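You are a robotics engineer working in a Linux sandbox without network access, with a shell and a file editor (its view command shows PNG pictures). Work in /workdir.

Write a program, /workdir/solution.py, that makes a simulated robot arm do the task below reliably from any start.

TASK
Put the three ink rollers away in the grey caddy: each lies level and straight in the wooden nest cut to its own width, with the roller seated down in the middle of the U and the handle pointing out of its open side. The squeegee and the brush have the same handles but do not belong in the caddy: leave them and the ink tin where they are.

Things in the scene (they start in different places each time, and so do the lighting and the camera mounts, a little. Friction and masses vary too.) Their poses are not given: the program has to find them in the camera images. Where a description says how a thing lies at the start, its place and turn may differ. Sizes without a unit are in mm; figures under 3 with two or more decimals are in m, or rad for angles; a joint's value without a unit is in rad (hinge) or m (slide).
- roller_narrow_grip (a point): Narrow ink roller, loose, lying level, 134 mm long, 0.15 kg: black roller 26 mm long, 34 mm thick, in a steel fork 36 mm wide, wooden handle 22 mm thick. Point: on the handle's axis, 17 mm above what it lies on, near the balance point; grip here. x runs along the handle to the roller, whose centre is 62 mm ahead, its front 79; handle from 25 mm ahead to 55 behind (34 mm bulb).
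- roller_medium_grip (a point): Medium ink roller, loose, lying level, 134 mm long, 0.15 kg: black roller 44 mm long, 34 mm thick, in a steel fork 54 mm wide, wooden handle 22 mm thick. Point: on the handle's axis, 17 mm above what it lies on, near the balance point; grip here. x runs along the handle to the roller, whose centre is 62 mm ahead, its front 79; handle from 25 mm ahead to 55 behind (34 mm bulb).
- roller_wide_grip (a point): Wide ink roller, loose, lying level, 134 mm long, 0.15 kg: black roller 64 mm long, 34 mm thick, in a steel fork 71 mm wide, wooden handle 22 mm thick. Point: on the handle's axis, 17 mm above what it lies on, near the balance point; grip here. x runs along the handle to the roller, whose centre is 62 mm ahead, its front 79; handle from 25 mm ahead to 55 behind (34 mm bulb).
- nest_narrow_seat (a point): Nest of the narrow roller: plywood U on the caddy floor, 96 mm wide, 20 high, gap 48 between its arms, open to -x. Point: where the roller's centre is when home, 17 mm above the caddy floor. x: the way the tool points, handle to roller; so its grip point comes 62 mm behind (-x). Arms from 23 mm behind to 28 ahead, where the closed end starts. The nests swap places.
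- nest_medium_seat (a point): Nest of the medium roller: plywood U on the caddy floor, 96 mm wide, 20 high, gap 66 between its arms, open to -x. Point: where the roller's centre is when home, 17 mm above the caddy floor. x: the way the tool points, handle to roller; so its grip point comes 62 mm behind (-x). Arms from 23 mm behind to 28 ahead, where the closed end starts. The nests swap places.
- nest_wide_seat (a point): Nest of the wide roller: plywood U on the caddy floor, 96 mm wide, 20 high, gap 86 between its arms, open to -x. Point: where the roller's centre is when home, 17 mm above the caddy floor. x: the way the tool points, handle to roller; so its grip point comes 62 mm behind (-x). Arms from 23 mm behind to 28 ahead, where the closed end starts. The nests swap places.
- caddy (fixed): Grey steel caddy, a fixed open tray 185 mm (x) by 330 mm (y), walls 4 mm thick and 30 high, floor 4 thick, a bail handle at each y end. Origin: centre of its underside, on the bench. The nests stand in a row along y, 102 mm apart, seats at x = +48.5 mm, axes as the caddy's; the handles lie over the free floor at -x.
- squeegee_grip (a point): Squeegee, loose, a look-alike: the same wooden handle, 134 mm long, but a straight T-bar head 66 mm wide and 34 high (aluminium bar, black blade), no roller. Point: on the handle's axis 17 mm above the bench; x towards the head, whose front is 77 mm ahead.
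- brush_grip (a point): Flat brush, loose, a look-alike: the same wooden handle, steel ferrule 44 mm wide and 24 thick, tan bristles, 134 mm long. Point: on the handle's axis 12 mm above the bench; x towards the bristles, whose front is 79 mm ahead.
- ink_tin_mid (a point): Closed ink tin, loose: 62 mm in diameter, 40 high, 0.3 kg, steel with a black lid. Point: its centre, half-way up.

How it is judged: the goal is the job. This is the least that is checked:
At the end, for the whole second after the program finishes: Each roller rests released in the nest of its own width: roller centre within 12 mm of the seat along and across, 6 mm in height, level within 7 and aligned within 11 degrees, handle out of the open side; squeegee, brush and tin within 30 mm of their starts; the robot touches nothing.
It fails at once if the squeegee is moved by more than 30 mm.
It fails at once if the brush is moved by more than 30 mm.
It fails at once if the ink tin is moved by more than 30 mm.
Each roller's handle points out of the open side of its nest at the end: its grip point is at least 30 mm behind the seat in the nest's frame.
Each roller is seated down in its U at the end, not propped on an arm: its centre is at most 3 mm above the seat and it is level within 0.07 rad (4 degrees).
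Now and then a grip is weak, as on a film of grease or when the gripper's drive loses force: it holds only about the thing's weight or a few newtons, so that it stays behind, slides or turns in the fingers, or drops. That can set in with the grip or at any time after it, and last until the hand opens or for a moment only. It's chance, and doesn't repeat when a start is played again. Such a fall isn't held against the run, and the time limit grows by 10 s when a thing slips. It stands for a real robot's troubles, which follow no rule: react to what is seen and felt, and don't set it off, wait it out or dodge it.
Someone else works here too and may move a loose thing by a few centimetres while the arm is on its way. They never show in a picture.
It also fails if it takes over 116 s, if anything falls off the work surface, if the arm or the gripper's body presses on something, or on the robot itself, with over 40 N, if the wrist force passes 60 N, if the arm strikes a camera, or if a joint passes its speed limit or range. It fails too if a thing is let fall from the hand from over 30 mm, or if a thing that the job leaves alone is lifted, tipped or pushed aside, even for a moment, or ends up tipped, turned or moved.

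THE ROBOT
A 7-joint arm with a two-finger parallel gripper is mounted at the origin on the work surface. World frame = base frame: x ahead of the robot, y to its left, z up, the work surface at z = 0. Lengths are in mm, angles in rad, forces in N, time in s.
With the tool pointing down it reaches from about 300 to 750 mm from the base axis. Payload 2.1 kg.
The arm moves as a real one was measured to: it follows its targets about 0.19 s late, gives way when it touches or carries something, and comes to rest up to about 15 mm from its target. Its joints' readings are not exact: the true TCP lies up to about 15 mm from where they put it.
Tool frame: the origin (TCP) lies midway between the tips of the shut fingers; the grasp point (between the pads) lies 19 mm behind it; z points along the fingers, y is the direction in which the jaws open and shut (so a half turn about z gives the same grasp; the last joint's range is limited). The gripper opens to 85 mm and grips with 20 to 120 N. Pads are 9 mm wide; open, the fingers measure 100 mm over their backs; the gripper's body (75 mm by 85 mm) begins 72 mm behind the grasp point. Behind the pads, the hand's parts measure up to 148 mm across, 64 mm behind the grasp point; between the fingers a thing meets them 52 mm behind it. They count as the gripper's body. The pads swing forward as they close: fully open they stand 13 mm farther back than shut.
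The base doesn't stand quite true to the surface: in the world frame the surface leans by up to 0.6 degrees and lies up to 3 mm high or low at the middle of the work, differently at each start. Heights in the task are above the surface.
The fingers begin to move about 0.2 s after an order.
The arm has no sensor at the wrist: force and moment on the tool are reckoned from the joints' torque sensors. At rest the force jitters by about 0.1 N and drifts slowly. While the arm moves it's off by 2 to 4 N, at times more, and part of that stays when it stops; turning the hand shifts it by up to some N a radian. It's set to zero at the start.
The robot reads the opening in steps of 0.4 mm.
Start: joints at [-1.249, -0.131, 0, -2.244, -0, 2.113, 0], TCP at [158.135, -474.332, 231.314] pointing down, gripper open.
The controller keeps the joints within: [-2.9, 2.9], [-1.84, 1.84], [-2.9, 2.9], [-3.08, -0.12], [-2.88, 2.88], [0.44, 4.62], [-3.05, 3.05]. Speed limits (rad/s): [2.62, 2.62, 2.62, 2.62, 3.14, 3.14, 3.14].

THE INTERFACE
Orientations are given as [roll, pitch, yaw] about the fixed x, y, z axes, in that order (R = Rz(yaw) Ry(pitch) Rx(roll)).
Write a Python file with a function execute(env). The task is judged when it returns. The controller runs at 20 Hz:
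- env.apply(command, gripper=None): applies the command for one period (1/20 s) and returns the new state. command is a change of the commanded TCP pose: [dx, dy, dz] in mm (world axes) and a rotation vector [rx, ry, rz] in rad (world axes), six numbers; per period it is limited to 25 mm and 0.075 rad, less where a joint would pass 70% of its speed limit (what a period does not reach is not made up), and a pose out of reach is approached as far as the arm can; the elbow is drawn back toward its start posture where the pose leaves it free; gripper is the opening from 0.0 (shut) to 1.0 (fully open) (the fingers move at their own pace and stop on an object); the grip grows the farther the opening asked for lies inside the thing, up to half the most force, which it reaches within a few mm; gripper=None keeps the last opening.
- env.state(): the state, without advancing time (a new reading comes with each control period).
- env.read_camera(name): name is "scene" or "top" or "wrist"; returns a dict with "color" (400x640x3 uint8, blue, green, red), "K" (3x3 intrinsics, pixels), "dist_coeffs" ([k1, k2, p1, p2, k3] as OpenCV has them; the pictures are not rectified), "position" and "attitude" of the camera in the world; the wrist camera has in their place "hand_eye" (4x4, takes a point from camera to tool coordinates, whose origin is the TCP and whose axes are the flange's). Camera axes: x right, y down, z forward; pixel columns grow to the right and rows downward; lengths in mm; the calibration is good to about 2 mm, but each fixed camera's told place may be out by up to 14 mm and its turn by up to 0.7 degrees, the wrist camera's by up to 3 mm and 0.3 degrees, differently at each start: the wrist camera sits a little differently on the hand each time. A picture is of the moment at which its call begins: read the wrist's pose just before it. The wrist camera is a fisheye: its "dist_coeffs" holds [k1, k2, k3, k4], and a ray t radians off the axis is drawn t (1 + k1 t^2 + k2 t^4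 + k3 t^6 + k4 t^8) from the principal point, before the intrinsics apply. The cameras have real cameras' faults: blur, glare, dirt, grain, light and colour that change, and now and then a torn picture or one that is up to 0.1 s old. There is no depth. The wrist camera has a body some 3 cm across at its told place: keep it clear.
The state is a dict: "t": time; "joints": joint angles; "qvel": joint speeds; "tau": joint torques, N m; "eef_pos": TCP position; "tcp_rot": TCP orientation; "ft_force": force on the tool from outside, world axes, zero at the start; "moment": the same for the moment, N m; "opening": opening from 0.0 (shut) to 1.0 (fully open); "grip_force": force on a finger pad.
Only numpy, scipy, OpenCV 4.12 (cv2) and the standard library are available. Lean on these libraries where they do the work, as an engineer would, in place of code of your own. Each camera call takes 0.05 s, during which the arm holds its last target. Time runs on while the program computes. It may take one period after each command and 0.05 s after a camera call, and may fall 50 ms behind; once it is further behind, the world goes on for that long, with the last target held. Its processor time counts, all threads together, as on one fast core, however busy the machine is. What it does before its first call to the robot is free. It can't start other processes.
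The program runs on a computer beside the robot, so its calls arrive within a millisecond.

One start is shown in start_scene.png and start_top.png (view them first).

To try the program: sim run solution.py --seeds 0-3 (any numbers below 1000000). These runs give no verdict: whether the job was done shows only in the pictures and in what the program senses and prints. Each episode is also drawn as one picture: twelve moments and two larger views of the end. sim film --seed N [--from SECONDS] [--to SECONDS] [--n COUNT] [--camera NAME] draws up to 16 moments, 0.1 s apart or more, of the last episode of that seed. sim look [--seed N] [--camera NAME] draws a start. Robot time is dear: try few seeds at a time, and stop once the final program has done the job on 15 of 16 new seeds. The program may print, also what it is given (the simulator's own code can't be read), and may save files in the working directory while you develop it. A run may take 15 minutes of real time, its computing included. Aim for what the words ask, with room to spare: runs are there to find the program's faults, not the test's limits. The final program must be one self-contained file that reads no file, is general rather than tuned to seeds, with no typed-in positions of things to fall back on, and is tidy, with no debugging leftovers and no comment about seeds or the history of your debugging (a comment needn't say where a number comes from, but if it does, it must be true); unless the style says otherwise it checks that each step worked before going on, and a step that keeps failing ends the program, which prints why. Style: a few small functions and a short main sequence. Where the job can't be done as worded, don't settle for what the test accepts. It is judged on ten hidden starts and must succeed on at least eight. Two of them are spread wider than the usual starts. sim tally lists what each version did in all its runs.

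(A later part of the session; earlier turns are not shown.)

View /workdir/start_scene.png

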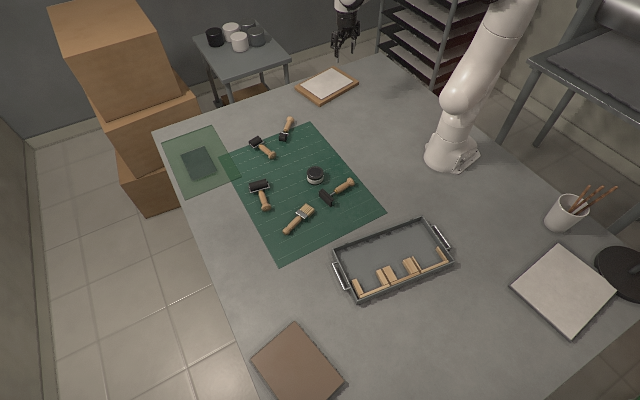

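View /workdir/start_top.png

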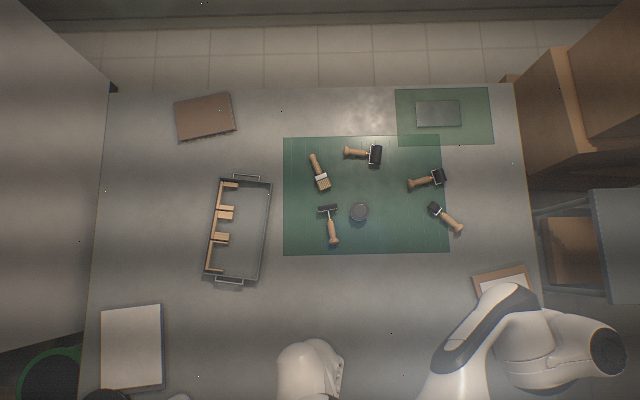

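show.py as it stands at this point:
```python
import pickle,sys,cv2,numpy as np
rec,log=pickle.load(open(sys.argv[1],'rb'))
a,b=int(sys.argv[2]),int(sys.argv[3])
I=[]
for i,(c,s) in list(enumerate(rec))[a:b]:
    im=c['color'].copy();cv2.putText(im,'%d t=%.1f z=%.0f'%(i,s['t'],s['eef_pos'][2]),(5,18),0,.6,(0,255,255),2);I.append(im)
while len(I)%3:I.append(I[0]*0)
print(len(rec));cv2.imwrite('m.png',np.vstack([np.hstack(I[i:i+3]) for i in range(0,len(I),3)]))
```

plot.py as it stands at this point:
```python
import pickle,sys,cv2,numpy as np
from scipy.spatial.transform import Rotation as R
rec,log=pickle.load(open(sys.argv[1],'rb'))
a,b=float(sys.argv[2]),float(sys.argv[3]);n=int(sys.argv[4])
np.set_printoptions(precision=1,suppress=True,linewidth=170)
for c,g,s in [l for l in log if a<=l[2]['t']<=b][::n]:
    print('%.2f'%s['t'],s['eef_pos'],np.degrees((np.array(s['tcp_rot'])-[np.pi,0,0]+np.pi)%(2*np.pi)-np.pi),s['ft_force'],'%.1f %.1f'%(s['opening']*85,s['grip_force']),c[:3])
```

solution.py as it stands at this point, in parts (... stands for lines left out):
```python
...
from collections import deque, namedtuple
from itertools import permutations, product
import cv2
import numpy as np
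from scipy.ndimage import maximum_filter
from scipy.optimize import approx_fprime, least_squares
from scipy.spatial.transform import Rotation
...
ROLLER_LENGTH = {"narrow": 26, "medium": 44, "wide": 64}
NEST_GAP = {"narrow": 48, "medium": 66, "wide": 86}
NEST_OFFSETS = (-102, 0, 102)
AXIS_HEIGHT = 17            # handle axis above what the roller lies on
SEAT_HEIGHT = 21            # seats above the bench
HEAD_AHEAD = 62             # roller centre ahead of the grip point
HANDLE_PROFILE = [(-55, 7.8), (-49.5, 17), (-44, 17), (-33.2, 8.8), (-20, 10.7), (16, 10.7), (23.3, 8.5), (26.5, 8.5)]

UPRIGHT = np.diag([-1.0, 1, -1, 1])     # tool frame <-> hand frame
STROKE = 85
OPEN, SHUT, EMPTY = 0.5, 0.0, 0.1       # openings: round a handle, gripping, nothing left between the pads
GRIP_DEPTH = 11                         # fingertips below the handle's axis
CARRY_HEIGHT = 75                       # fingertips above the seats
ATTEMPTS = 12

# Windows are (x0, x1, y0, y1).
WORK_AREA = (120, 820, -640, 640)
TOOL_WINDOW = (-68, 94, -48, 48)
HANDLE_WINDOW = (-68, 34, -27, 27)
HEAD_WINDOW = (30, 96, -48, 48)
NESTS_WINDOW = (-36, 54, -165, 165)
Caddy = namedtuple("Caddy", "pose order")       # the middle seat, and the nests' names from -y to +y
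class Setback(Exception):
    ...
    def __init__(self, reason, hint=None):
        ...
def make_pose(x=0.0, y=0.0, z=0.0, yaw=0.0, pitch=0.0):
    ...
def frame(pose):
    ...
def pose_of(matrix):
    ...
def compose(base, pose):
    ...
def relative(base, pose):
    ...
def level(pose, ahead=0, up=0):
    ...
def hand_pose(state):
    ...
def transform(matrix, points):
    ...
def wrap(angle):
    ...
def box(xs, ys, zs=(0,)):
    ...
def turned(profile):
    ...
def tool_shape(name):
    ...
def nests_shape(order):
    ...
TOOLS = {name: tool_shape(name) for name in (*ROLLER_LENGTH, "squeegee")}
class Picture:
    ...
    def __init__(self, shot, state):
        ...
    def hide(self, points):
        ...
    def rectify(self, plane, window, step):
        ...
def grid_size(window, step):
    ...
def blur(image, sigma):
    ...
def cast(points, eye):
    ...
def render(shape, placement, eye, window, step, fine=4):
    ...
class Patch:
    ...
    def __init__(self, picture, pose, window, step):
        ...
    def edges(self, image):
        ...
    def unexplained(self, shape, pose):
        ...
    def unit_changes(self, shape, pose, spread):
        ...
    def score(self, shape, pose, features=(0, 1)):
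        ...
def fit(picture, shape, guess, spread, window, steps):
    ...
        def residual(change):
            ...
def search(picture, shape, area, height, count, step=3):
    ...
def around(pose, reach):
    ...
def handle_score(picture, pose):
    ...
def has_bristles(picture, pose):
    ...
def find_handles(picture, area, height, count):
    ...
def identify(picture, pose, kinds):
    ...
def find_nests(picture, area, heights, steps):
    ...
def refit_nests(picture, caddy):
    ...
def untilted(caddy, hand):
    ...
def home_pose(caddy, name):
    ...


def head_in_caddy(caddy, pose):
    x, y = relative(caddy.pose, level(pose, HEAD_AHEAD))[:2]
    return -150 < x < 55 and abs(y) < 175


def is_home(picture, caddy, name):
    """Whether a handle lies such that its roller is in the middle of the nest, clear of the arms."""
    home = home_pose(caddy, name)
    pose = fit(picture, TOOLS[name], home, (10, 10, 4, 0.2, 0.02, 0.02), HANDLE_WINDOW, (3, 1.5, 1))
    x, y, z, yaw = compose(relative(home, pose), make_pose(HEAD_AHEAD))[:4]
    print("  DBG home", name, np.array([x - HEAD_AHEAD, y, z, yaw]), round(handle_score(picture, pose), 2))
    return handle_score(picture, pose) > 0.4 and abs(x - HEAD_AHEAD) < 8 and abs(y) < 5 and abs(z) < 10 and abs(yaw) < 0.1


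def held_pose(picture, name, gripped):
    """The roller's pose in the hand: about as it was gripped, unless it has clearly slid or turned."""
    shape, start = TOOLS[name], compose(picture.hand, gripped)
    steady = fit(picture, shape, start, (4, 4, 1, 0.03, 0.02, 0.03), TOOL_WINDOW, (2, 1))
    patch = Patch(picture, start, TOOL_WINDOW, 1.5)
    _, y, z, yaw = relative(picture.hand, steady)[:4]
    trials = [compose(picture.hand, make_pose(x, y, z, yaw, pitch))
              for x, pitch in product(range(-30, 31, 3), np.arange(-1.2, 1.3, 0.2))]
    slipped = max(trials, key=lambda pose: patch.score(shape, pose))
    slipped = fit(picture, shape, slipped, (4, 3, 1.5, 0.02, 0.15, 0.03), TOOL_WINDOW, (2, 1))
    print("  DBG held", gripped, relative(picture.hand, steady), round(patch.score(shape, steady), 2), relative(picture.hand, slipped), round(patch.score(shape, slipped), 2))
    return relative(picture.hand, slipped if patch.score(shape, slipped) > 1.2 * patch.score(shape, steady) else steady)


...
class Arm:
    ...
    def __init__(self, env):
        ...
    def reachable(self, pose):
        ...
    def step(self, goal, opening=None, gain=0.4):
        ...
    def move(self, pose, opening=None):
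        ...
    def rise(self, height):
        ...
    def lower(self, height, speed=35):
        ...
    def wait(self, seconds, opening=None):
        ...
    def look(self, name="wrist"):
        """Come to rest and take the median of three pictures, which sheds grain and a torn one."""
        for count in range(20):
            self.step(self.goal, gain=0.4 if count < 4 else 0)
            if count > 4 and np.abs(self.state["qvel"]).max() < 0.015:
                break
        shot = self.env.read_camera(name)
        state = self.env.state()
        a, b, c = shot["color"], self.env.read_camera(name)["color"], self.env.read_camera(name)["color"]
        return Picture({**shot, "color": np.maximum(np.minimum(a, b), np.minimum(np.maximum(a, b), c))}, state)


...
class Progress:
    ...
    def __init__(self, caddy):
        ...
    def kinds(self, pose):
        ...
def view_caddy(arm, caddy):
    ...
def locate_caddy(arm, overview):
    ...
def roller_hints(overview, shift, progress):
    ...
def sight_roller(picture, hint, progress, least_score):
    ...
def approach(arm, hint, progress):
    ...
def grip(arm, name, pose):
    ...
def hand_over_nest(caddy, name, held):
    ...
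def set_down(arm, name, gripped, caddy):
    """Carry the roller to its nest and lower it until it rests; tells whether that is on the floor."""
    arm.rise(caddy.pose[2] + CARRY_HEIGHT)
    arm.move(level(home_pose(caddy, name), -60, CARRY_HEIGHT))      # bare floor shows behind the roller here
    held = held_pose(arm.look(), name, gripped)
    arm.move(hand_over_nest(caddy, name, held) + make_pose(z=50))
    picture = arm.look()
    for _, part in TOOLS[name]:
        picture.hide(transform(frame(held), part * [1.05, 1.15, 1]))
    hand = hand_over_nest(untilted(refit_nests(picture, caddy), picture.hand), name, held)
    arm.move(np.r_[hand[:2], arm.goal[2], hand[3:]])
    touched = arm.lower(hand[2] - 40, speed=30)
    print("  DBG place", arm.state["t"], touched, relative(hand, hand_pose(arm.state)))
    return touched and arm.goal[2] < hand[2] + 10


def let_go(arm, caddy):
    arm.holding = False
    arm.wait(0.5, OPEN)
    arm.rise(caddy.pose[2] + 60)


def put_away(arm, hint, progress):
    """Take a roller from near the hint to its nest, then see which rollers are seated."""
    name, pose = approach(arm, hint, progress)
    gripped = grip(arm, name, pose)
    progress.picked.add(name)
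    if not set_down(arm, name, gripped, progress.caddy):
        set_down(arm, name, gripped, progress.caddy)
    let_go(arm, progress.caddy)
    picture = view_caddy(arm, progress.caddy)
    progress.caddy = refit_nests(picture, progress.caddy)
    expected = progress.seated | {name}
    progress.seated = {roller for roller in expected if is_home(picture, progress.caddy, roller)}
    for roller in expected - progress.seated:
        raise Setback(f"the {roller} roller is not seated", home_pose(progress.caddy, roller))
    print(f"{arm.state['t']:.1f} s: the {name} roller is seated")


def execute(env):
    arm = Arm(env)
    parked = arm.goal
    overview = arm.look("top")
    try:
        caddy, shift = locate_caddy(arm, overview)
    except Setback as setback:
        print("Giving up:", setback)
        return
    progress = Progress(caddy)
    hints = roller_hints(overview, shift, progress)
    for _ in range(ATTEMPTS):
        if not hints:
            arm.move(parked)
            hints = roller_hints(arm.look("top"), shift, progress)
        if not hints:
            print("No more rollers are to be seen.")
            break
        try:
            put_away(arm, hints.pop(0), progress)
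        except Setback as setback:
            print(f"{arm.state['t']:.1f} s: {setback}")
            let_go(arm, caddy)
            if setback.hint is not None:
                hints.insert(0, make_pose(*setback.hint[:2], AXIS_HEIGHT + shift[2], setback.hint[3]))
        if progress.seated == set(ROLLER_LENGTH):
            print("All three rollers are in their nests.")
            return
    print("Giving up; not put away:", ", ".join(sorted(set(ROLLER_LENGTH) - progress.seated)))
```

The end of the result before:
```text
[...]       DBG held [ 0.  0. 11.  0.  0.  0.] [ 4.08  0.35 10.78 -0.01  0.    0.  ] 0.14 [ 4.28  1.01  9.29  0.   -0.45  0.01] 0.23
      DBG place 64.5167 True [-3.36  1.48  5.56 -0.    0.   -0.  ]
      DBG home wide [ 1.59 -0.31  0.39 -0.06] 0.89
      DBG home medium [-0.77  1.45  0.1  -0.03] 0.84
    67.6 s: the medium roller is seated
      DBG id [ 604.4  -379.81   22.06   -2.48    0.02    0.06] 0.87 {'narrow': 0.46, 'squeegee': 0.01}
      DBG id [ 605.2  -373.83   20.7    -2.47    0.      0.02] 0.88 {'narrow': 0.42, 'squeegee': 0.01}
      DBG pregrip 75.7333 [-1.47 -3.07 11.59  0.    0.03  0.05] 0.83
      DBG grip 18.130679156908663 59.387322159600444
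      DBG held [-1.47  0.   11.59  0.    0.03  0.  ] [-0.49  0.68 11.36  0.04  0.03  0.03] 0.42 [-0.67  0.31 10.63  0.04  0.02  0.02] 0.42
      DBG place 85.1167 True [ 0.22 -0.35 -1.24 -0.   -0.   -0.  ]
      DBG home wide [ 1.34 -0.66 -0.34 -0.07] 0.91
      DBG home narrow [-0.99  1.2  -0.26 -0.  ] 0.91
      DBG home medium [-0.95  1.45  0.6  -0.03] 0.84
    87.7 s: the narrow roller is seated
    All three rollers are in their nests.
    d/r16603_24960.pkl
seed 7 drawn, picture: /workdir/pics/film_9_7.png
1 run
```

```bash
cd /workdir; python3 show.py d/r16603_24960.pkl 5 26; python3 plot.py d/r16603_24960.pkl 36 44.3 3
```

View /workdir/m.png

```text
25
36.03 [577.5 137.1  19.2] [ -0.    0.2 -91.1] [-0.7 -1.2 -0.2] 42.6 0.0 [-0.2 -0.2 -0.1]
36.18 [577.7 137.2  19.4] [  0.    0.2 -91.1] [-0.4 -1.2 -0.3] 42.6 0.0 [0. 0. 0.]
36.48 [577.7 137.2  19.4] [  0.    0.2 -91.1] [-0.5 -1.2 -0.2] 42.6 0.0 [0. 0. 0.]
36.63 [577.7 137.2  19.4] [  0.    0.2 -91.1] [-0.4 -1.3 -0.2] 29.2 0.0 [0. 0. 0.]
36.78 [578.4 137.4  19.8] [  0.1   0.3 -91.1] [-0.1 -0.9 -0. ] 18.1 58.7 [0. 0. 0.]
36.93 [578.4 137.4  19.8] [  0.1   0.3 -91.1] [-0.2 -0.9  0. ] 18.1 58.7 [0. 0. 0.]
37.08 [578.4 137.4  19.8] [  0.1   0.3 -91.1] [-0.3 -1.  -0. ] 18.1 58.7 [-0.2 -0.2  4.6]
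37.23 [579.4 137.6  20.6] [  0.2   0.3 -91.1] [-0.2 -1.3 -2.4] 18.1 58.7 [-0.2 -0.1  8.2]
37.38 [583.4 138.6  29.4] [  0.7   0.4 -91.1] [-0.1 -0.  -3. ] 18.1 58.7 [-0.6 -0.3  9.5]
37.53 [585.  138.9  52.8] [  0.6   0.4 -91.1] [ 0.7 -0.3 -2.8] 18.1 58.7 [-0.8 -0.3  7.3]
37.68 [584.8 138.8  83.2] [  0.6   0.3 -91.1] [ 0.8 -0.8 -2.4] 18.1 58.7 [-0.8 -0.3  1.3]
37.83 [583.3 138.1 104.4] [  0.7   0.3 -91.1] [-0.3 -0.8 -0.9] 18.1 58.7 [-0.8 -4.7 -0.6]
37.98 [582.3 132.6 108.4] [  0.7   0.2 -91.9] [ 0.1  1.1 -1.3] 18.1 58.7 [-0.9 -7.5 -0.6]
38.13 [578.7 115.1 102.5] [ -0.   -0.4 -93.6] [ 0.2  0.7 -1.3] 18.1 58.7 [-0.6 -6.7  0.1]
38.28 [576.   90.6  98.1] [ -0.6  -0.8 -95.8] [ 0.2 -0.1 -1.8] 18.1 58.7 [-0.2 -2.6  0.6]
38.43 [574.9  71.7  98.8] [ -0.7  -1.  -97.6] [-0.4 -2.3 -2.1] 18.1 58.7 [-0.1  1.8  0.9]
38.58 [573.8  68.6 102.6] [ -0.5  -0.8 -98. ] [ 0.6 -1.3 -2.8] 18.1 58.7 [0. 0. 0.]
38.73 [572.4  72.5 105.7] [ -0.3  -0.6 -97.9] [ 1.5 -1.6 -1.7] 18.1 58.7 [0. 0. 0.]
38.88 [571.4  74.2 106.4] [ -0.3  -0.5 -97.8] [ 1.4 -1.6 -1.1] 18.1 58.7 [0. 0. 0.]
39.42 [570.7  74.3 105.8] [ -0.4  -0.5 -97.9] [ 1.8 -1.3 -1.4] 18.1 58.7 [ 0.9  3.5 -2.7]
39.57 [570.3  77.7 105. ] [ -0.3  -0.3 -98.1] [ 0.4 -2.1 -1.4] 18.1 58.7 [ 1.2  6.  -4.3]
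39.72 [570.7  90.   99.7] [  0.   -0.1 -98.4] [ 0.6 -2.7  0.2] 18.1 58.7 [ 1.3  6.1 -4.7]
39.87 [570.1 109.   86.7] [  0.1   0.2 -98.7] [-1.3 -1.5 -0.8] 18.1 58.7 [ 1.2  3.5 -3. ]
40.02 [569.6 126.1  72.1] [ -0.1   0.2 -98.8] [-0.4 -0.7 -1.6] 18.1 58.7 [ 2.9 -1.1 -0.2]
40.17 [573.5 132.6  64.4] [ -0.3   0.2 -99. ] [ 0.6 -0.4 -1.9] 18.1 58.7 [ 1.1 -0.5  0.6]
40.32 [581.2 132.2  64.5] [  0.1   0.3 -99.2] [-0.4 -1.2 -2.6] 18.1 58.7 [0. 0. 0.]
40.47 [584.9 131.7  66. ] [  0.4   0.4 -99.3] [-0.4 -1.  -2.2] 18.1 58.7 [0. 0. 0.]
40.94 [585.3 131.8  66.4] [  0.5   0.4 -99.3] [-0.5 -1.5 -2.6] 18.1 58.7 [-1.   0.8 -0.1]
41.09 [585.3 131.8  66.3] [  0.4   0.4 -99.3] [-0.6 -1.7 -2.6] 18.1 58.7 [-0.6  0.4 -0.1]
41.24 [585.  132.2  65.9] [  0.4   0.4 -99.2] [ 0.2 -2.1 -1.9] 18.1 58.7 [-0.8  0.3 -1.7]
41.39 [583.5 133.4  63.2] [  0.2   0.3 -99.1] [-0.1 -1.3 -0.6] 18.1 58.7 [-0.6  0.2 -1.7]
41.54 [580.9 134.7  58.3] [ -0.3   0.1 -98.9] [-0.7 -0.5 -1.7] 18.1 58.7 [-0.1 -0.1 -1.6]
41.69 [578.8 135.3  53.3] [ -0.7  -0.  -98.8] [ 0.2 -1.2 -1.7] 18.1 58.7 [ 0.3 -0.1 -1.5]
41.84 [579.2 135.5  48.9] [ -0.5   0.  -98.8] [ 0.4 -1.7 -1.5] 18.1 58.7 [-0.  -0.1 -1.5]
41.99 [579.4 135.5  44.4] [ -0.3   0.1 -98.8] [ 0.3 -1.7 -2.3] 18.1 58.7 [-0.  -0.1 -1.5]
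42.14 [579.  135.4  39.8] [ -0.2   0.2 -98.8] [ 0.1 -1.8 -1.2] 18.1 58.7 [ 0.1 -0.1 -1.5]
42.29 [578.9 135.5  35.4] [ -0.1   0.2 -98.8] [-0.1 -2.  -1.4] 18.1 58.7 [ 0.1 -0.1 -1.5]
42.44 [579.  135.6  31.1] [ -0.1   0.2 -98.8] [-1.1 -1.6 -1.3] 18.1 58.7 [ 0.1 -0.1 -1.5]
42.59 [579.1 135.6  26.5] [ -0.1   0.1 -98.8] [ 0.2 -1.7 -1.4] 18.1 58.7 [ 0.1 -0.1 -1.5]
42.74 [579.  135.4  21.9] [ -0.    0.1 -98.8] [-0.2 -1.1 -0.9] 18.1 58.7 [ 0.1 -0.1 -1.5]
42.89 [579.6 135.4  19.6] [  0.1   0.1 -98.8] [-1.2 -2.2  2. ] 18.1 59.1 [ 0.  -0.1 -1.8]
43.04 [580.2 135.5  19.5] [  0.2   0.1 -98.8] [-2.2 -1.9  5.2] 18.1 59.4 [-0.1 -0.1 -2.8]
43.19 [580.6 135.6  19.5] [  0.3   0.1 -98.8] [-2.  -1.6  4.4] 18.1 59.3 [0. 0. 0.]
43.34 [580.6 135.6  19.5] [  0.3   0.1 -98.8] [-2.1 -1.5  4.6] 18.1 59.3 [0. 0. 0.]
43.49 [580.3 135.5  18.9] [  0.2   0.1 -98.8] [-1.1 -1.4  0.2] 39.0 0.0 [0. 0. 0.]
43.64 [580.3 135.5  18.9] [  0.2   0.1 -98.8] [-1.1 -1.2 -0.3] 42.6 0.0 [0. 0. 0.]
43.79 [580.3 135.5  18.9] [  0.2   0.1 -98.8] [-1.  -1.1 -0.2] 42.6 0.0 [-0.1 -0.1  4.4]
43.94 [580.8 135.6  19.8] [  0.3   0.1 -98.8] [-0.8 -1.1 -1.8] 42.6 0.0 [-0.1 -0.1  7.5]
44.09 [584.4 136.4  30. ] [  0.9   0.4 -98.8] [ 0.2 -1.3 -1.2] 42.6 0.0 [-0.5 -0.2  8.1]
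44.24 [585.6 136.7  52.3] [  0.9   0.4 -98.8] [ 1.1 -0.8 -1.3] 42.6 0.0 [-0.6 -0.2  5.2]
```

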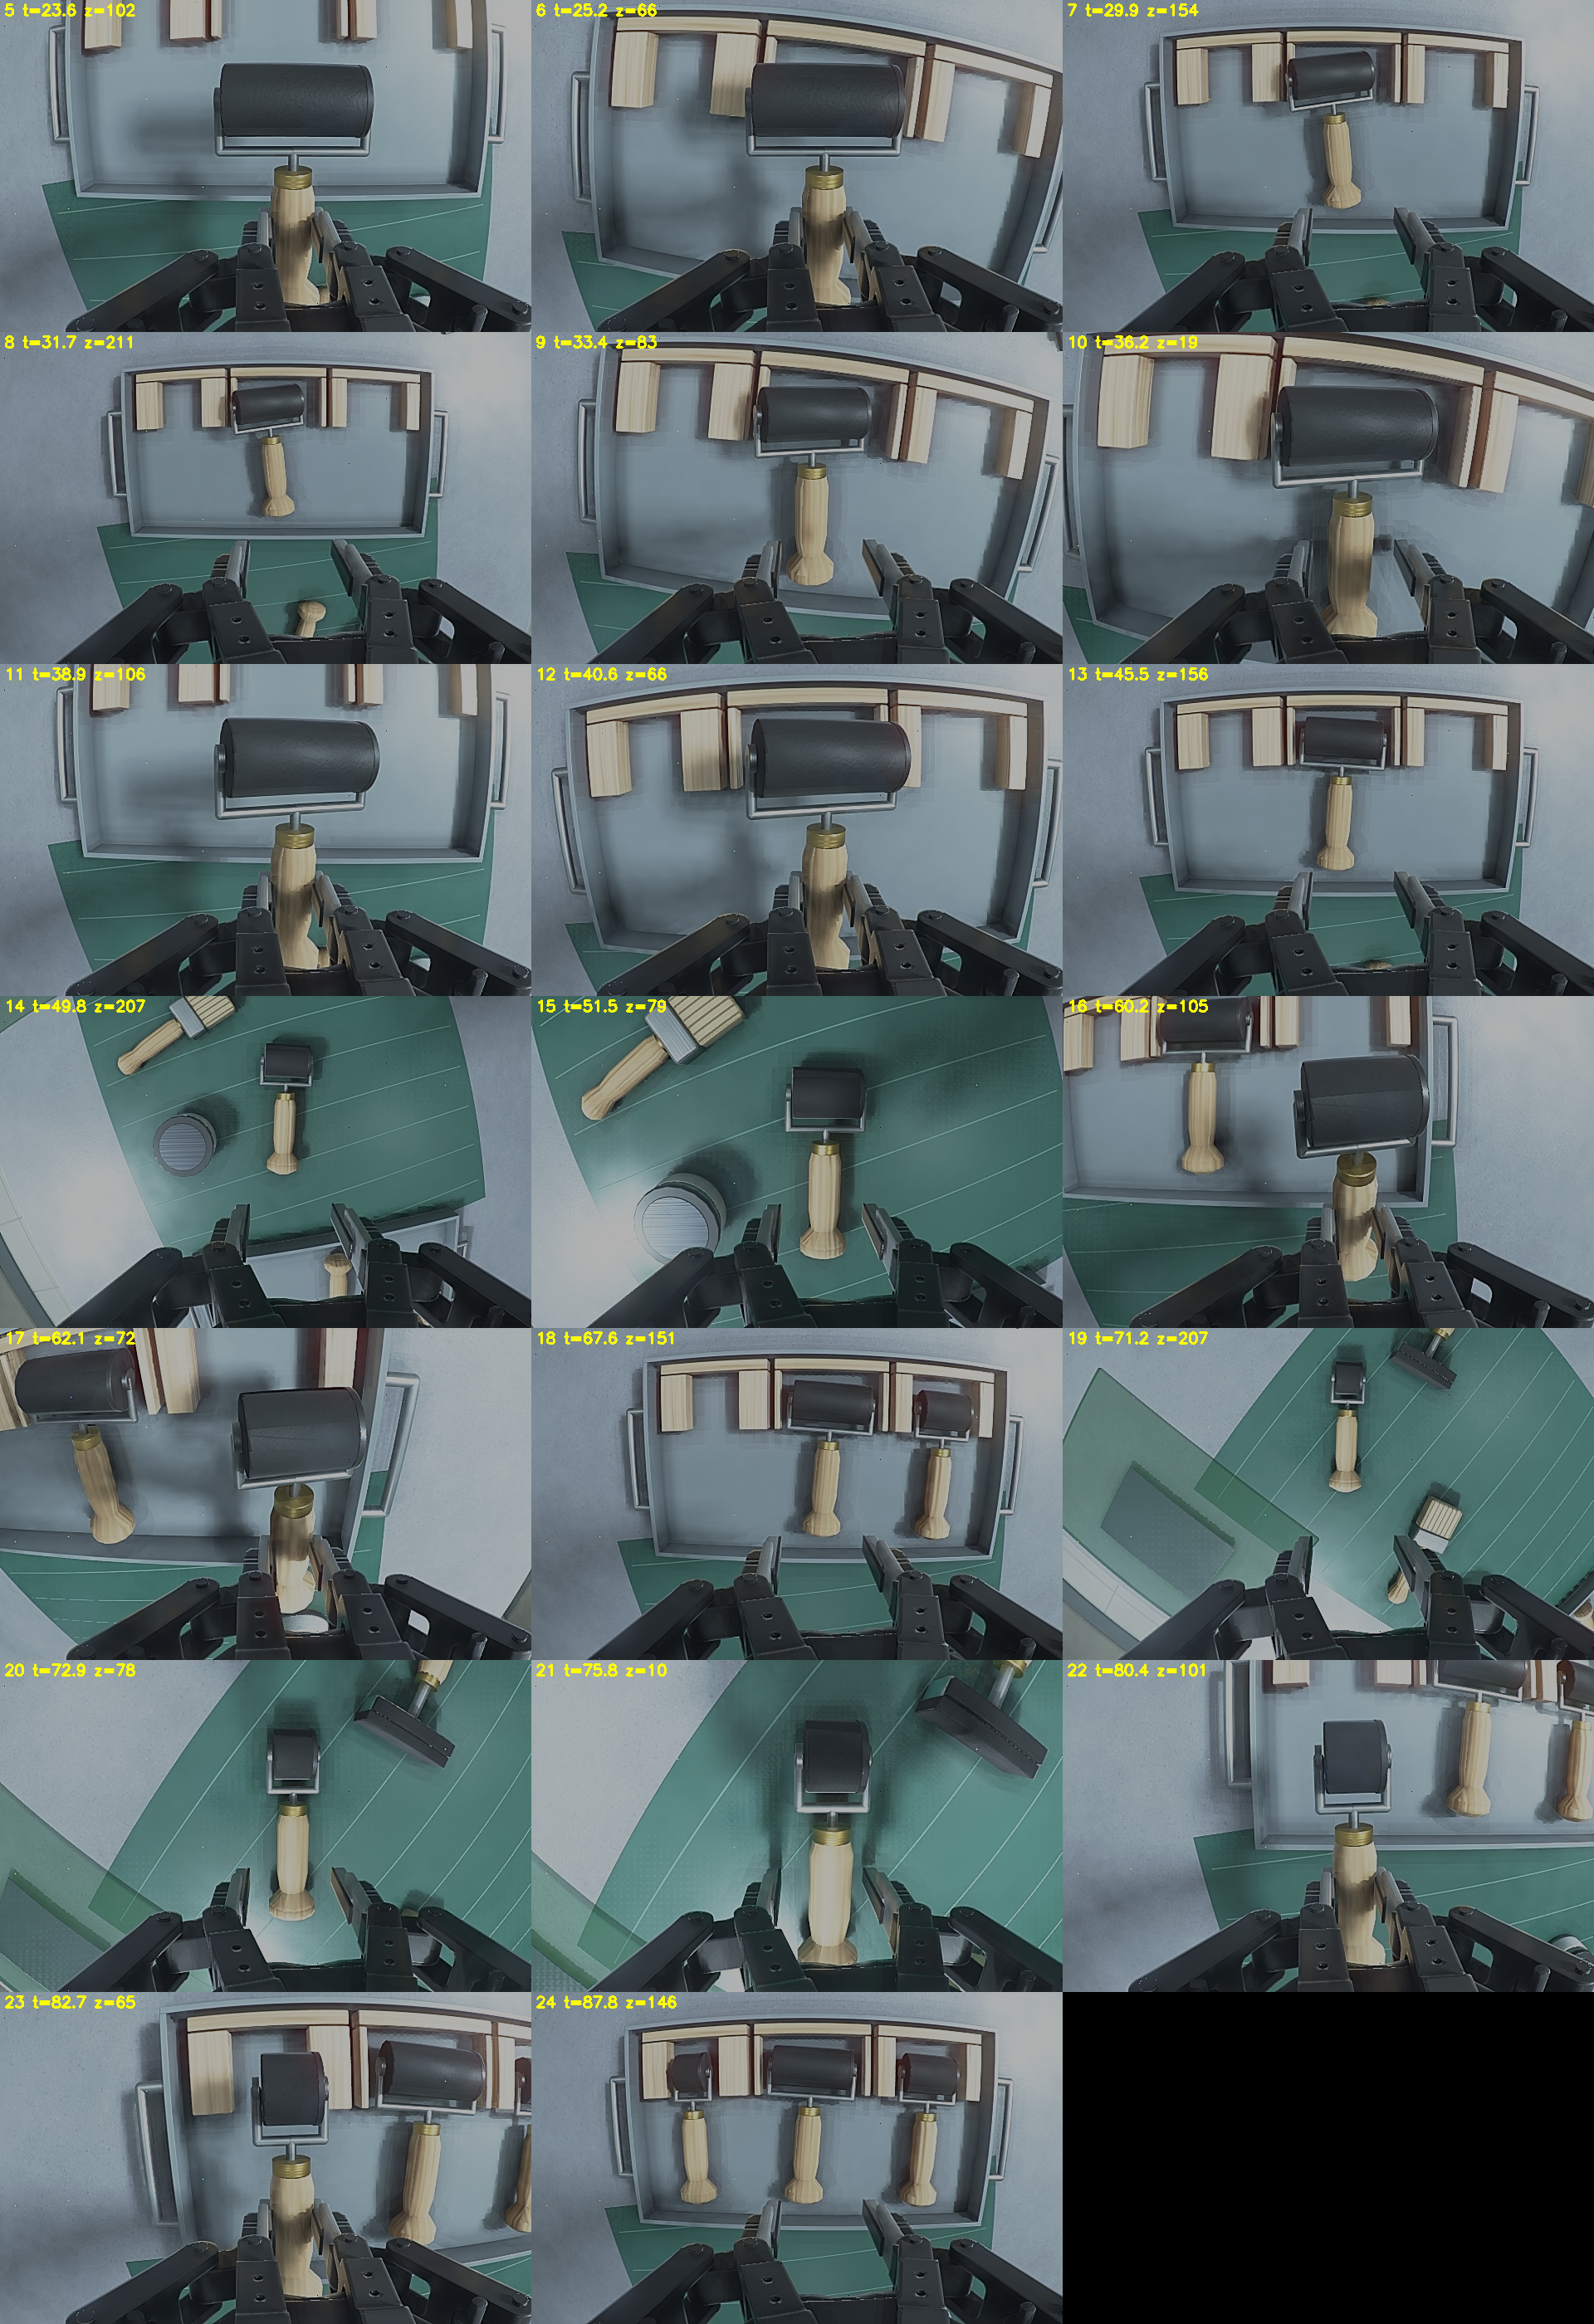

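```bash
cd /workdir; cp solution.py dbg_version.py; python3 - <<'E'
exec(open('ed.py').read())
s=''.join(l for l in s.splitlines(True) if 'DBG' not in l)
rep('''            self.step(self.goal, gain=0.4 if count < 4 else 0)
            if count > 4 and np.abs(self.state["qvel"]).max() < 0.015:
''','''            before = hand_pose(self.state)
            self.step(self.goal, gain=0.4 if count < 4 else 0)
            if count > 4 and np.all(np.abs(relative(before, hand_pose(self.state))) < AT_REST):
''')
rep("ATTEMPTS = 12\n","AT_REST = (0.15, 0.15, 0.15, 0.001, 0.001, 0.001)       # change of pose per control period\nATTEMPTS = 12\n")
rep('''    arm.move(hand_over_nest(caddy, name, held) + make_pose(z=50))
''','''    arm.move(level(home_pose(caddy, name), -held[0], 40 + HEAD_AHEAD * abs(np.sin(held[4]))))
''')
rep('''    arm.move(np.r_[hand[:2], arm.goal[2], hand[3:]])
    touched''','''    arm.move(hand + make_pose(z=50))
    touched''')
sub("def is_home","def held_pose",'''def seat_error(picture, caddy, name):
    """How far the roller's centre lies from its seat (along, across, up, yaw), judged by its handle."""
    home, head = home_pose(caddy, name), make_pose(HEAD_AHEAD)
    pose = fit(picture, TOOLS[name], home, (10, 10, 4, 0.2, 0.02, 0.02), HANDLE_WINDOW, (3, 1.5, 1))
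    if handle_score(picture, pose) < 0.4:
        return np.full(4, np.inf)
    return relative(compose(home, head), compose(pose, head))[:4]


''')
rep("AT_REST = (","SEATED = (8, 5, 10, 0.1)                # largest seat error; 5 across keeps the fork off the nest's arms\nAT_REST = (")
sub("def put_away","def execute",'''def check_seats(arm, name, progress):
    """See that this roller is seated, and that the earlier ones still are."""
    picture = view_caddy(arm, progress.caddy)
    progress.caddy = refit_nests(picture, progress.caddy)
    errors = {roller: seat_error(picture, progress.caddy, roller) for roller in progress.seated | {name}}
    progress.seated = {roller for roller, error in errors.items() if np.all(np.abs(error) < SEATED)}
    astray = sorted(errors.keys() - progress.seated)
    if astray:
        raise Setback(f"the {astray[0]} roller is not seated", home_pose(progress.caddy, astray[0]))
    along, across, _, yaw = errors[name]
    report(arm, f"the {name} roller is seated ({along:+.1f} mm along, {across:+.1f} mm across, {np.degrees(yaw):+.1f} deg)")


def put_away(arm, hint, progress):
    """Take a roller from near the hint to its nest."""
    name, pose = approach(arm, hint, progress)
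    gripped = grip(arm, name, pose)
    progress.picked.add(name)
    if not set_down(arm, name, gripped, progress.caddy):
        report(arm, f"the {name} roller came to rest too high; trying once more")
        set_down(arm, name, gripped, progress.caddy)
    let_go(arm, progress.caddy)
    check_seats(arm, name, progress)


def report(arm, news):
    print(f"{arm.state['t']:5.1f} s: {news}")


''')
rep('''print(f"{arm.state['t']:.1f} s: {setback}")''','report(arm, setback)')
rep('print("Giving up:", setback)','report(arm, f"giving up: {setback}")')
rep('print("No more rollers are to be seen.")','report(arm, "no more rollers are to be seen")')
rep('print("All three rollers are in their nests.")','report(arm, "all three rollers are in their nests")')
rep('print("Giving up; not put away:", ", ".join(sorted(set(ROLLER_LENGTH) - progress.seated)))','report(arm, "giving up; not put away: " + ", ".join(sorted(set(ROLLER_LENGTH) - progress.seated)))')
save()
E
sed -n '255,600p' solution.py; sim run solution.py --seeds 100-103
```

```text
    margin = int((max(np.abs(points).max() for material, points in shape if material == 0) + 15) / step)
    wood, half = np.pad(wood, margin), (margin + 0.5) * step
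    yaws = np.linspace(-np.pi, np.pi, 48, endpoint=False)
    scores = []
    for yaw in yaws:
        drawn = render(shape, frame(make_pose(yaw=yaw)), np.array([0, 0, 1e5]), (-half, half) * 2, step)[..., 0]
        scores.append(cv2.matchTemplate(wood, drawn - blur(drawn, 10 / step), cv2.TM_CCORR))
    best, turn = np.max(scores, axis=0), np.argmax(scores, axis=0)
    peaks = np.argwhere((best == maximum_filter(best, 40 // step)) & (best > 0.3 * best.max()))
    return [make_pose(area[0] + (col + 0.5) * step, area[2] + (row + 0.5) * step, height, yaws[turn[row, col]])
            for row, col in sorted(peaks, key=lambda peak: -best[tuple(peak)])[:count]]


def around(pose, reach):
    return pose[0] - reach, pose[0] + reach, pose[1] - reach, pose[1] + reach


def handle_score(picture, pose):
    return Patch(picture, pose, HANDLE_WINDOW, 2).score(TOOLS["medium"], pose, features=[0])


def has_bristles(picture, pose):
    """Whether the head is as woody as the handle, as only the brush's is."""
    head, handle = (np.median(picture.rectify(frame(pose), window, 2)[0][..., 0])
                    for window in ((50, 72, -10, 10), (-20, 20, -6, 6)))
    return head > 0.5 * handle


def find_handles(picture, area, height, count):
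    """Poses of the handles in the area, other than the brush's."""
    poses = [fit(picture, TOOLS["medium"], pose, (20, 20, 6, 0.3, 0.02, 0.02), HANDLE_WINDOW, (3, 2))
             for pose in search(picture, TOOLS["medium"], area, height, count)]
    return [pose for pose in poses if handle_score(picture, pose) > 0.55 and not has_bristles(picture, pose)]


def identify(picture, pose, kinds):
    """How well the head at this handle matches the best of the kinds of tool, that kind, and its pose."""
    patch = Patch(picture, pose, HEAD_WINDOW, 1.5)
    fits = {kind: fit(picture, TOOLS[kind], pose, (4, 4, 6, 0.05, 0.07, 0.07), TOOL_WINDOW, (2,)) for kind in kinds}
    scores = {kind: patch.score(TOOLS[kind], fits[kind]) for kind in kinds}
    best = max(scores, key=scores.get)
    return scores[best], best, fits[best]


def find_nests(picture, area, heights, steps):
    """The caddy that fits best, trying several heights and every order of the nests."""
    any_row = nests_shape(["medium"] * 3)
    rows = {order: nests_shape(order) for order in permutations(NEST_GAP)}
    found = []
    for height in heights:
        for pose in search(picture, any_row, area, height + 3, 1, step=4):
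            pose = fit(picture, any_row, level(pose, up=-3), (20, 20, 1, 0.3, 0.005, 0.005), NESTS_WINDOW, (4,))
            patch = Patch(picture, pose, NESTS_WINDOW, 3)
            order = max(rows, key=lambda order: patch.score(rows[order], pose))
            pose = fit(picture, rows[order], pose, (20, 20, 10, 0.3, 0.02, 0.05), NESTS_WINDOW, steps)
            found.append((Patch(picture, pose, NESTS_WINDOW, steps[-1]).score(rows[order], pose), Caddy(pose, order)))
    score, caddy = max(found, key=lambda item: item[0], default=(0, None))
    if score < 0.25:
        raise Setback("the nests are not to be seen")
    return caddy


def refit_nests(picture, caddy):
    pose = fit(picture, nests_shape(caddy.order), caddy.pose, (10, 10, 6, 0.05, 0.02, 0.02), NESTS_WINDOW, (3, 1.5, 1))
    return Caddy(pose, caddy.order)


def untilted(caddy, hand):
    """Where the caddy is for the arm's moves: it stands level, so a tilt seen is an error in the hand's attitude."""
    offset = relative(caddy.pose, hand)[:3]
    return Caddy(level(np.r_[hand[:3] - frame(level(caddy.pose))[:3, :3] @ offset, caddy.pose[3:]]), caddy.order)


def home_pose(caddy, name):
    """The pose of a roller's grip point when it is seated."""
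    return compose(caddy.pose, make_pose(-HEAD_AHEAD, NEST_OFFSETS[caddy.order.index(name)]))


def head_in_caddy(caddy, pose):
    x, y = relative(caddy.pose, level(pose, HEAD_AHEAD))[:2]
    return -150 < x < 55 and abs(y) < 175


def seat_error(picture, caddy, name):
    """How far the roller's centre lies from its seat (along, across, up, yaw), judged by its handle."""
    home, head = home_pose(caddy, name), make_pose(HEAD_AHEAD)
    pose = fit(picture, TOOLS[name], home, (10, 10, 4, 0.2, 0.02, 0.02), HANDLE_WINDOW, (3, 1.5, 1))
    if handle_score(picture, pose) < 0.4:
        return np.full(4, np.inf)
    return relative(compose(home, head), compose(pose, head))[:4]


def held_pose(picture, name, gripped):
    """The roller's pose in the hand: about as it was gripped, unless it has clearly slid or turned."""
    shape, start = TOOLS[name], compose(picture.hand, gripped)
    steady = fit(picture, shape, start, (4, 4, 1, 0.03, 0.02, 0.03), TOOL_WINDOW, (2, 1))
    patch = Patch(picture, start, TOOL_WINDOW, 1.5)
    _, y, z, yaw = relative(picture.hand, steady)[:4]
    trials = [compose(picture.hand, make_pose(x, y, z, yaw, pitch))
              for x, pitch in product(range(-30, 31, 3), np.arange(-1.2, 1.3, 0.2))]
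    slipped = max(trials, key=lambda pose: patch.score(shape, pose))
    slipped = fit(picture, shape, slipped, (4, 3, 1.5, 0.02, 0.15, 0.03), TOOL_WINDOW, (2, 1))
    return relative(picture.hand, slipped if patch.score(shape, slipped) > 1.2 * patch.score(shape, steady) else steady)


# ---------------------------------------------------------------- motion

class Arm:
    """Leads the hand along smooth paths and trims out the error that joint friction leaves."""

    def __init__(self, env):
        self.env, self.state = env, env.state()
        self.goal = hand_pose(self.state)
        self.goal = self.reachable(self.goal)
        self.sent = deque([self.goal] * 8, maxlen=8)        # the arm follows about the mean of these
        self.trim = np.zeros(6)
        self.holding = False

    def reachable(self, pose):
        """The pose with its yaw in the last joint's range; near the middle of the gap, on the side the hand is on."""
        middle = np.arctan2(pose[1], pose[0]) - np.pi
        turn = wrap(pose[3] - middle)
        if abs(turn) > 3.09:
            turn = np.copysign(turn, self.goal[3] - middle)
        return np.r_[pose[:3], middle + np.clip(turn, -2.98, 2.98), pose[4:]]

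    def step(self, goal, opening=None, gain=0.4):
        """One control period."""
        shortfall = np.mean(list(self.sent)[:-1], axis=0) - hand_pose(self.state)
        shortfall[3] = wrap(shortfall[3])
        self.trim += gain * (shortfall - self.trim)
        self.goal, target = goal, goal + self.trim
        turn = Rotation.from_euler("ZYX", target[3:]) * Rotation.from_euler("ZYX", self.sent[-1][3:]).inv()
        self.state = self.env.apply(np.r_[(target - self.sent[-1])[:3], turn.as_rotvec()], opening)
        self.sent.append(target)
        if self.holding and self.state["opening"] < EMPTY:
            raise Setback("the roller slipped out of the hand", hand_pose(self.state))

    def move(self, pose, opening=None):
        start, way = self.goal, self.reachable(pose) - self.goal
        distance = np.linalg.norm(way[:3])
        seconds = max(distance / 250, np.sqrt(distance / 150), np.linalg.norm(way[3:]) / 0.9, 0.2)
        for u in np.linspace(0, 1, int(seconds * 20) + 2)[1:]:
            self.step(start + way * u * u * (3 - 2 * u), opening, gain=0.15)

    def rise(self, height):
        """Go straight up, if the hand is below the height."""
        if self.goal[2] < height:
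            self.move(np.r_[self.goal[:2], height, self.goal[3:]])

    def lower(self, height, speed=35):
        """Go straight down to the height or until something is felt; tells whether it was."""
        forces = deque([self.state["ft_force"][2]], maxlen=20)
        for _ in range(int((self.goal[2] - height) / speed * 20) + 7):
            self.step(np.r_[self.goal[:2], max(self.goal[2] - speed / 20, height), self.goal[3:]])
            if self.state["ft_force"][2] - np.median(forces) > 6:
                self.goal[2] = self.state["eef_pos"][2]
                self.wait(0.1)
                return True
            forces.append(self.state["ft_force"][2])
        return False

    def wait(self, seconds, opening=None):
        for _ in range(round(seconds * 20)):
            self.step(self.goal, opening, gain=0)

    def look(self, name="wrist"):
        """Come to rest and take the median of three pictures, which sheds grain and a torn one."""
        for count in range(20):
            before = hand_pose(self.state)
            self.step(self.goal, gain=0.4 if count < 4 else 0)
            if count > 4 and np.all(np.abs(relative(before, hand_pose(self.state))) < AT_REST):
                break
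        shot = self.env.read_camera(name)
        state = self.env.state()
        a, b, c = shot["color"], self.env.read_camera(name)["color"], self.env.read_camera(name)["color"]
        return Picture({**shot, "color": np.maximum(np.minimum(a, b), np.minimum(np.maximum(a, b), c))}, state)


# ---------------------------------------------------------------- the job

class Progress:
    """The caddy, and which rollers have been picked up and which are seated."""

    def __init__(self, caddy):
        self.caddy, self.picked, self.seated = caddy, set(), set()

    def kinds(self, pose):
        """What an unseated tool lying here can be.  Heads are hard to tell apart among the nests."""
        if any(np.linalg.norm((home_pose(self.caddy, name) - pose)[:2]) < 30 for name in self.seated):
            return []
        return sorted((self.picked if head_in_caddy(self.caddy, pose) else set(TOOLS)) - self.seated)


def view_caddy(arm, caddy):
    arm.move(level(caddy.pose, -HEAD_AHEAD - 10, 125), OPEN)
    return arm.look()


def locate_caddy(arm, overview):
    """The caddy, and the shift from where the top camera puts things to where the arm finds them."""
    rough = find_nests(overview, WORK_AREA, [SEAT_HEIGHT], (3, 2))
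    rough.pose[2] = SEAT_HEIGHT
    caddy = find_nests(view_caddy(arm, rough), around(rough.pose, 230), SEAT_HEIGHT + np.array([-12, 0, 12]), (3, 1.2))
    return caddy, make_pose(*(caddy.pose - rough.pose)[:3])


def roller_hints(overview, shift, progress):
    """Rough poses of the unseated tools in the top picture, the likeliest rollers first."""
    ranked = []
    for pose in find_handles(overview, WORK_AREA, AXIS_HEIGHT, 14):
        hint = make_pose(*pose[:2], AXIS_HEIGHT, pose[3]) + shift
        if progress.kinds(hint):
            score, kind, _ = identify(overview, pose, progress.kinds(hint))
            ranked.append((-score if kind in ROLLER_LENGTH else score, hint))
    return [hint for _, hint in sorted(ranked, key=lambda item: item[0])]


def sight_roller(picture, hint, progress, least_score):
    """Name and pose of the unseated roller nearest the hint."""
    poses = find_handles(picture, around(hint, 180), hint[2], 7)
    for pose in sorted(poses, key=lambda pose: np.linalg.norm((pose - hint)[:2])):
        if progress.kinds(pose):
            score, name, pose = identify(picture, pose, progress.kinds(pose))
            if name in ROLLER_LENGTH and (score > least_score or head_in_caddy(progress.caddy, pose)):
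                return name, fit(picture, TOOLS[name], pose, (10, 10, 10, 0.1, 0.07, 0.07), TOOL_WINDOW, (1.5, 1))
    raise Setback("no loose roller is to be seen here")


def approach(arm, hint, progress):
    """Bring the open hand to just above a roller that lies near the hint."""
    arm.move(level(hint, -15, 185), OPEN)
    _, pose = sight_roller(arm.look(), hint, progress, least_score=0)
    for _ in range(3):
        expected = level(pose)
        arm.move(level(expected, up=55))
        name, pose = sight_roller(arm.look(), expected, progress, least_score=0.15)
        change = relative(expected, pose)
        if np.linalg.norm(change[:2]) < 15 and abs(change[3]) < 0.15:
            return name, pose
        arm.rise(pose[2] + 55)
    raise Setback("the roller does not stay put", pose)


def grip(arm, name, pose):
    """Grip the roller's handle; returns its pose in the hand."""
    arm.move(np.r_[pose[:2], arm.goal[2], pose[3], 0, 0])
    arm.move(level(pose, up=30))
    if arm.lower(pose[2] - GRIP_DEPTH):
        if arm.goal[2] > pose[2] - 5:
            raise Setback("the fingers met something on the way down", pose)
        arm.move(level(arm.goal, up=4))
    picture = arm.look()
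    pose = fit(picture, TOOLS[name], pose, (10, 10, 2, 0.2, 0.02, 0.05), TOOL_WINDOW, (2, 1))
    held = relative(picture.hand, pose)
    if handle_score(picture, pose) < 0.4 or np.abs(held[:2]).max() > 8:
        raise Setback("the roller is no longer between the fingers", pose)
    arm.wait(0.6, SHUT)
    if not EMPTY < arm.state["opening"] < 0.33 or arm.state["grip_force"] < 20:
        raise Setback("the grip is not firm on the handle", pose)
    arm.holding = True
    return make_pose(held[0], 0, held[2], 0, held[4])


def hand_over_nest(caddy, name, held):
    """The hand's pose that seats the held roller, tilted to level it if it has turned in the grip."""
    home = level(home_pose(caddy, name))
    tilt = np.clip(-held[4], -0.6, 0.6) if abs(held[4]) > 0.12 else 0
    hand = make_pose(yaw=home[3] - held[3], pitch=tilt)
    head = make_pose(HEAD_AHEAD)
    hand[:3] = (compose(home, head) - compose(compose(hand, held), head))[:3]
    return hand


def set_down(arm, name, gripped, caddy):
    """Carry the roller to its nest and lower it until it rests; tells whether that is on the floor."""
    arm.rise(caddy.pose[2] + CARRY_HEIGHT)
    arm.move(level(home_pose(caddy, name), -60, CARRY_HEIGHT))      # bare floor shows behind the roller here
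    held = held_pose(arm.look(), name, gripped)
    arm.move(level(home_pose(caddy, name), -held[0], 40 + HEAD_AHEAD * abs(np.sin(held[4]))))
    picture = arm.look()
    for _, part in TOOLS[name]:
        picture.hide(transform(frame(held), part * [1.05, 1.15, 1]))
    hand = hand_over_nest(untilted(refit_nests(picture, caddy), picture.hand), name, held)
    arm.move(hand + make_pose(z=50))
    touched = arm.lower(hand[2] - 40, speed=30)
    return touched and arm.goal[2] < hand[2] + 10


def let_go(arm, caddy):
    arm.holding = False
    arm.wait(0.5, OPEN)
    arm.rise(caddy.pose[2] + 60)


def check_seats(arm, name, progress):
    """See that this roller is seated, and that the earlier ones still are."""
    picture = view_caddy(arm, progress.caddy)
    progress.caddy = refit_nests(picture, progress.caddy)
    errors = {roller: seat_error(picture, progress.caddy, roller) for roller in progress.seated | {name}}
    progress.seated = {roller for roller, error in errors.items() if np.all(np.abs(error) < SEATED)}
    astray = sorted(errors.keys() - progress.seated)
    if astray:
        raise Setback(f"the {astray[0]} roller is not seated", home_pose(progress.caddy, astray[0]))
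    along, across, _, yaw = errors[name]
    report(arm, f"the {name} roller is seated ({along:+.1f} mm along, {across:+.1f} mm across, {np.degrees(yaw):+.1f} deg)")


def put_away(arm, hint, progress):
    """Take a roller from near the hint to its nest."""
    name, pose = approach(arm, hint, progress)
    gripped = grip(arm, name, pose)
    progress.picked.add(name)
    if not set_down(arm, name, gripped, progress.caddy):
        report(arm, f"the {name} roller came to rest too high; trying once more")
        set_down(arm, name, gripped, progress.caddy)
    let_go(arm, progress.caddy)
    check_seats(arm, name, progress)


def report(arm, news):
    print(f"{arm.state['t']:5.1f} s: {news}")


def execute(env):
    arm = Arm(env)
    parked = arm.goal
    overview = arm.look("top")
    try:
        caddy, shift = locate_caddy(arm, overview)
    except Setback as setback:
        report(arm, f"giving up: {setback}")
        return
    progress = Progress(caddy)
    hints = roller_hints(overview, shift, progress)
    for _ in range(ATTEMPTS):
        if not hints:
            arm.move(parked)
            hints = roller_hints(arm.look("top"), shift, progress)
        if not hints:
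            report(arm, "no more rollers are to be seen")
            break
        try:
            put_away(arm, hints.pop(0), progress)
        except Setback as setback:
            report(arm, setback)
seed 100: ran (69.12 s, 5.12 s of it while the program computed)
  peaks (forces smoothed over 0.04 s; joint_speed as a share of its limit): {'wrist_N': 6.84, 'joint_speed': 0.59}
  printed:
     28.4 s: the medium roller is seated (+0.8 mm along, -0.7 mm across, -0.5 deg)
     47.3 s: the narrow roller is seated (-0.4 mm along, +1.4 mm across, +0.7 deg)
     67.3 s: the wide roller is seated (-0.4 mm along, +0.5 mm across, +0.2 deg)
     67.3 s: all three rollers are in their nests
seed 101: ran (67.77 s, 5.02 s of it while the program computed)
  peaks (forces smoothed over 0.04 s; joint_speed as a share of its limit): {'wrist_N': 8.21, 'joint_speed': 0.49}
  printed:
     28.3 s: the wide roller is seated (-0.9 mm along, +1.2 mm across, +0.1 deg)
     47.7 s: the medium roller is seated (+0.2 mm along, -2.5 mm across, -0.9 deg)
     66.1 s: the narrow roller is seated (+1.7 mm along, -2.8 mm across, -0.3 deg)
     66.1 s: all three rollers are in their nests
seed 102: ran (86.13 s, 7.27 s of it while the program computed)
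  peaks (forces smoothed over 0.04 s; joint_speed as a share of its limit): {'wrist_N': 7.66, 'joint_speed': 0.51}; upsets: ['roller_narrow was moved 26 mm at 10.8 s']
  printed:
     17.5 s: the roller slipped out of the hand
     26.0 s: the roller slipped out of the hand
     45.8 s: the medium roller is seated (-3.3 mm along, +1.0 mm across, +0.2 deg)
     64.5 s: the wide roller is seated (-2.3 mm along, -1.5 mm across, -0.1 deg)
     84.3 s: the narrow roller is seated (-1.9 mm along, +1.7 mm across, +0.5 deg)
     84.3 s: all three rollers are in their nests
seed 103: ran (69.43 s, 5.03 s of it while the program computed)
  peaks (forces smoothed over 0.04 s; joint_speed as a share of its limit): {'wrist_N': 12.95, 'joint_speed': 0.57}; upsets: ['roller_narrow was moved 18 mm at 8.6 s']
  printed:
     27.0 s: the narrow roller is seated (-2.3 mm along, +1.9 mm across, +0.1 deg)
     48.0 s: the wide roller is seated (+2.0 mm along, +0.7 mm across, -0.9 deg)
     67.8 s: the medium roller is seated (-1.0 mm along, -0.0 mm across, -0.4 deg)
     67.8 s: all three rollers are in their nests
seed 100 drawn, picture: /workdir/pics/film_13_100.png
seed 101 drawn, picture: /workdir/pics/film_13_101.png
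seed 102 drawn, picture: /workdir/pics/film_13_102.png
seed 103 drawn, picture: /workdir/pics/film_13_103.png
4 run
```

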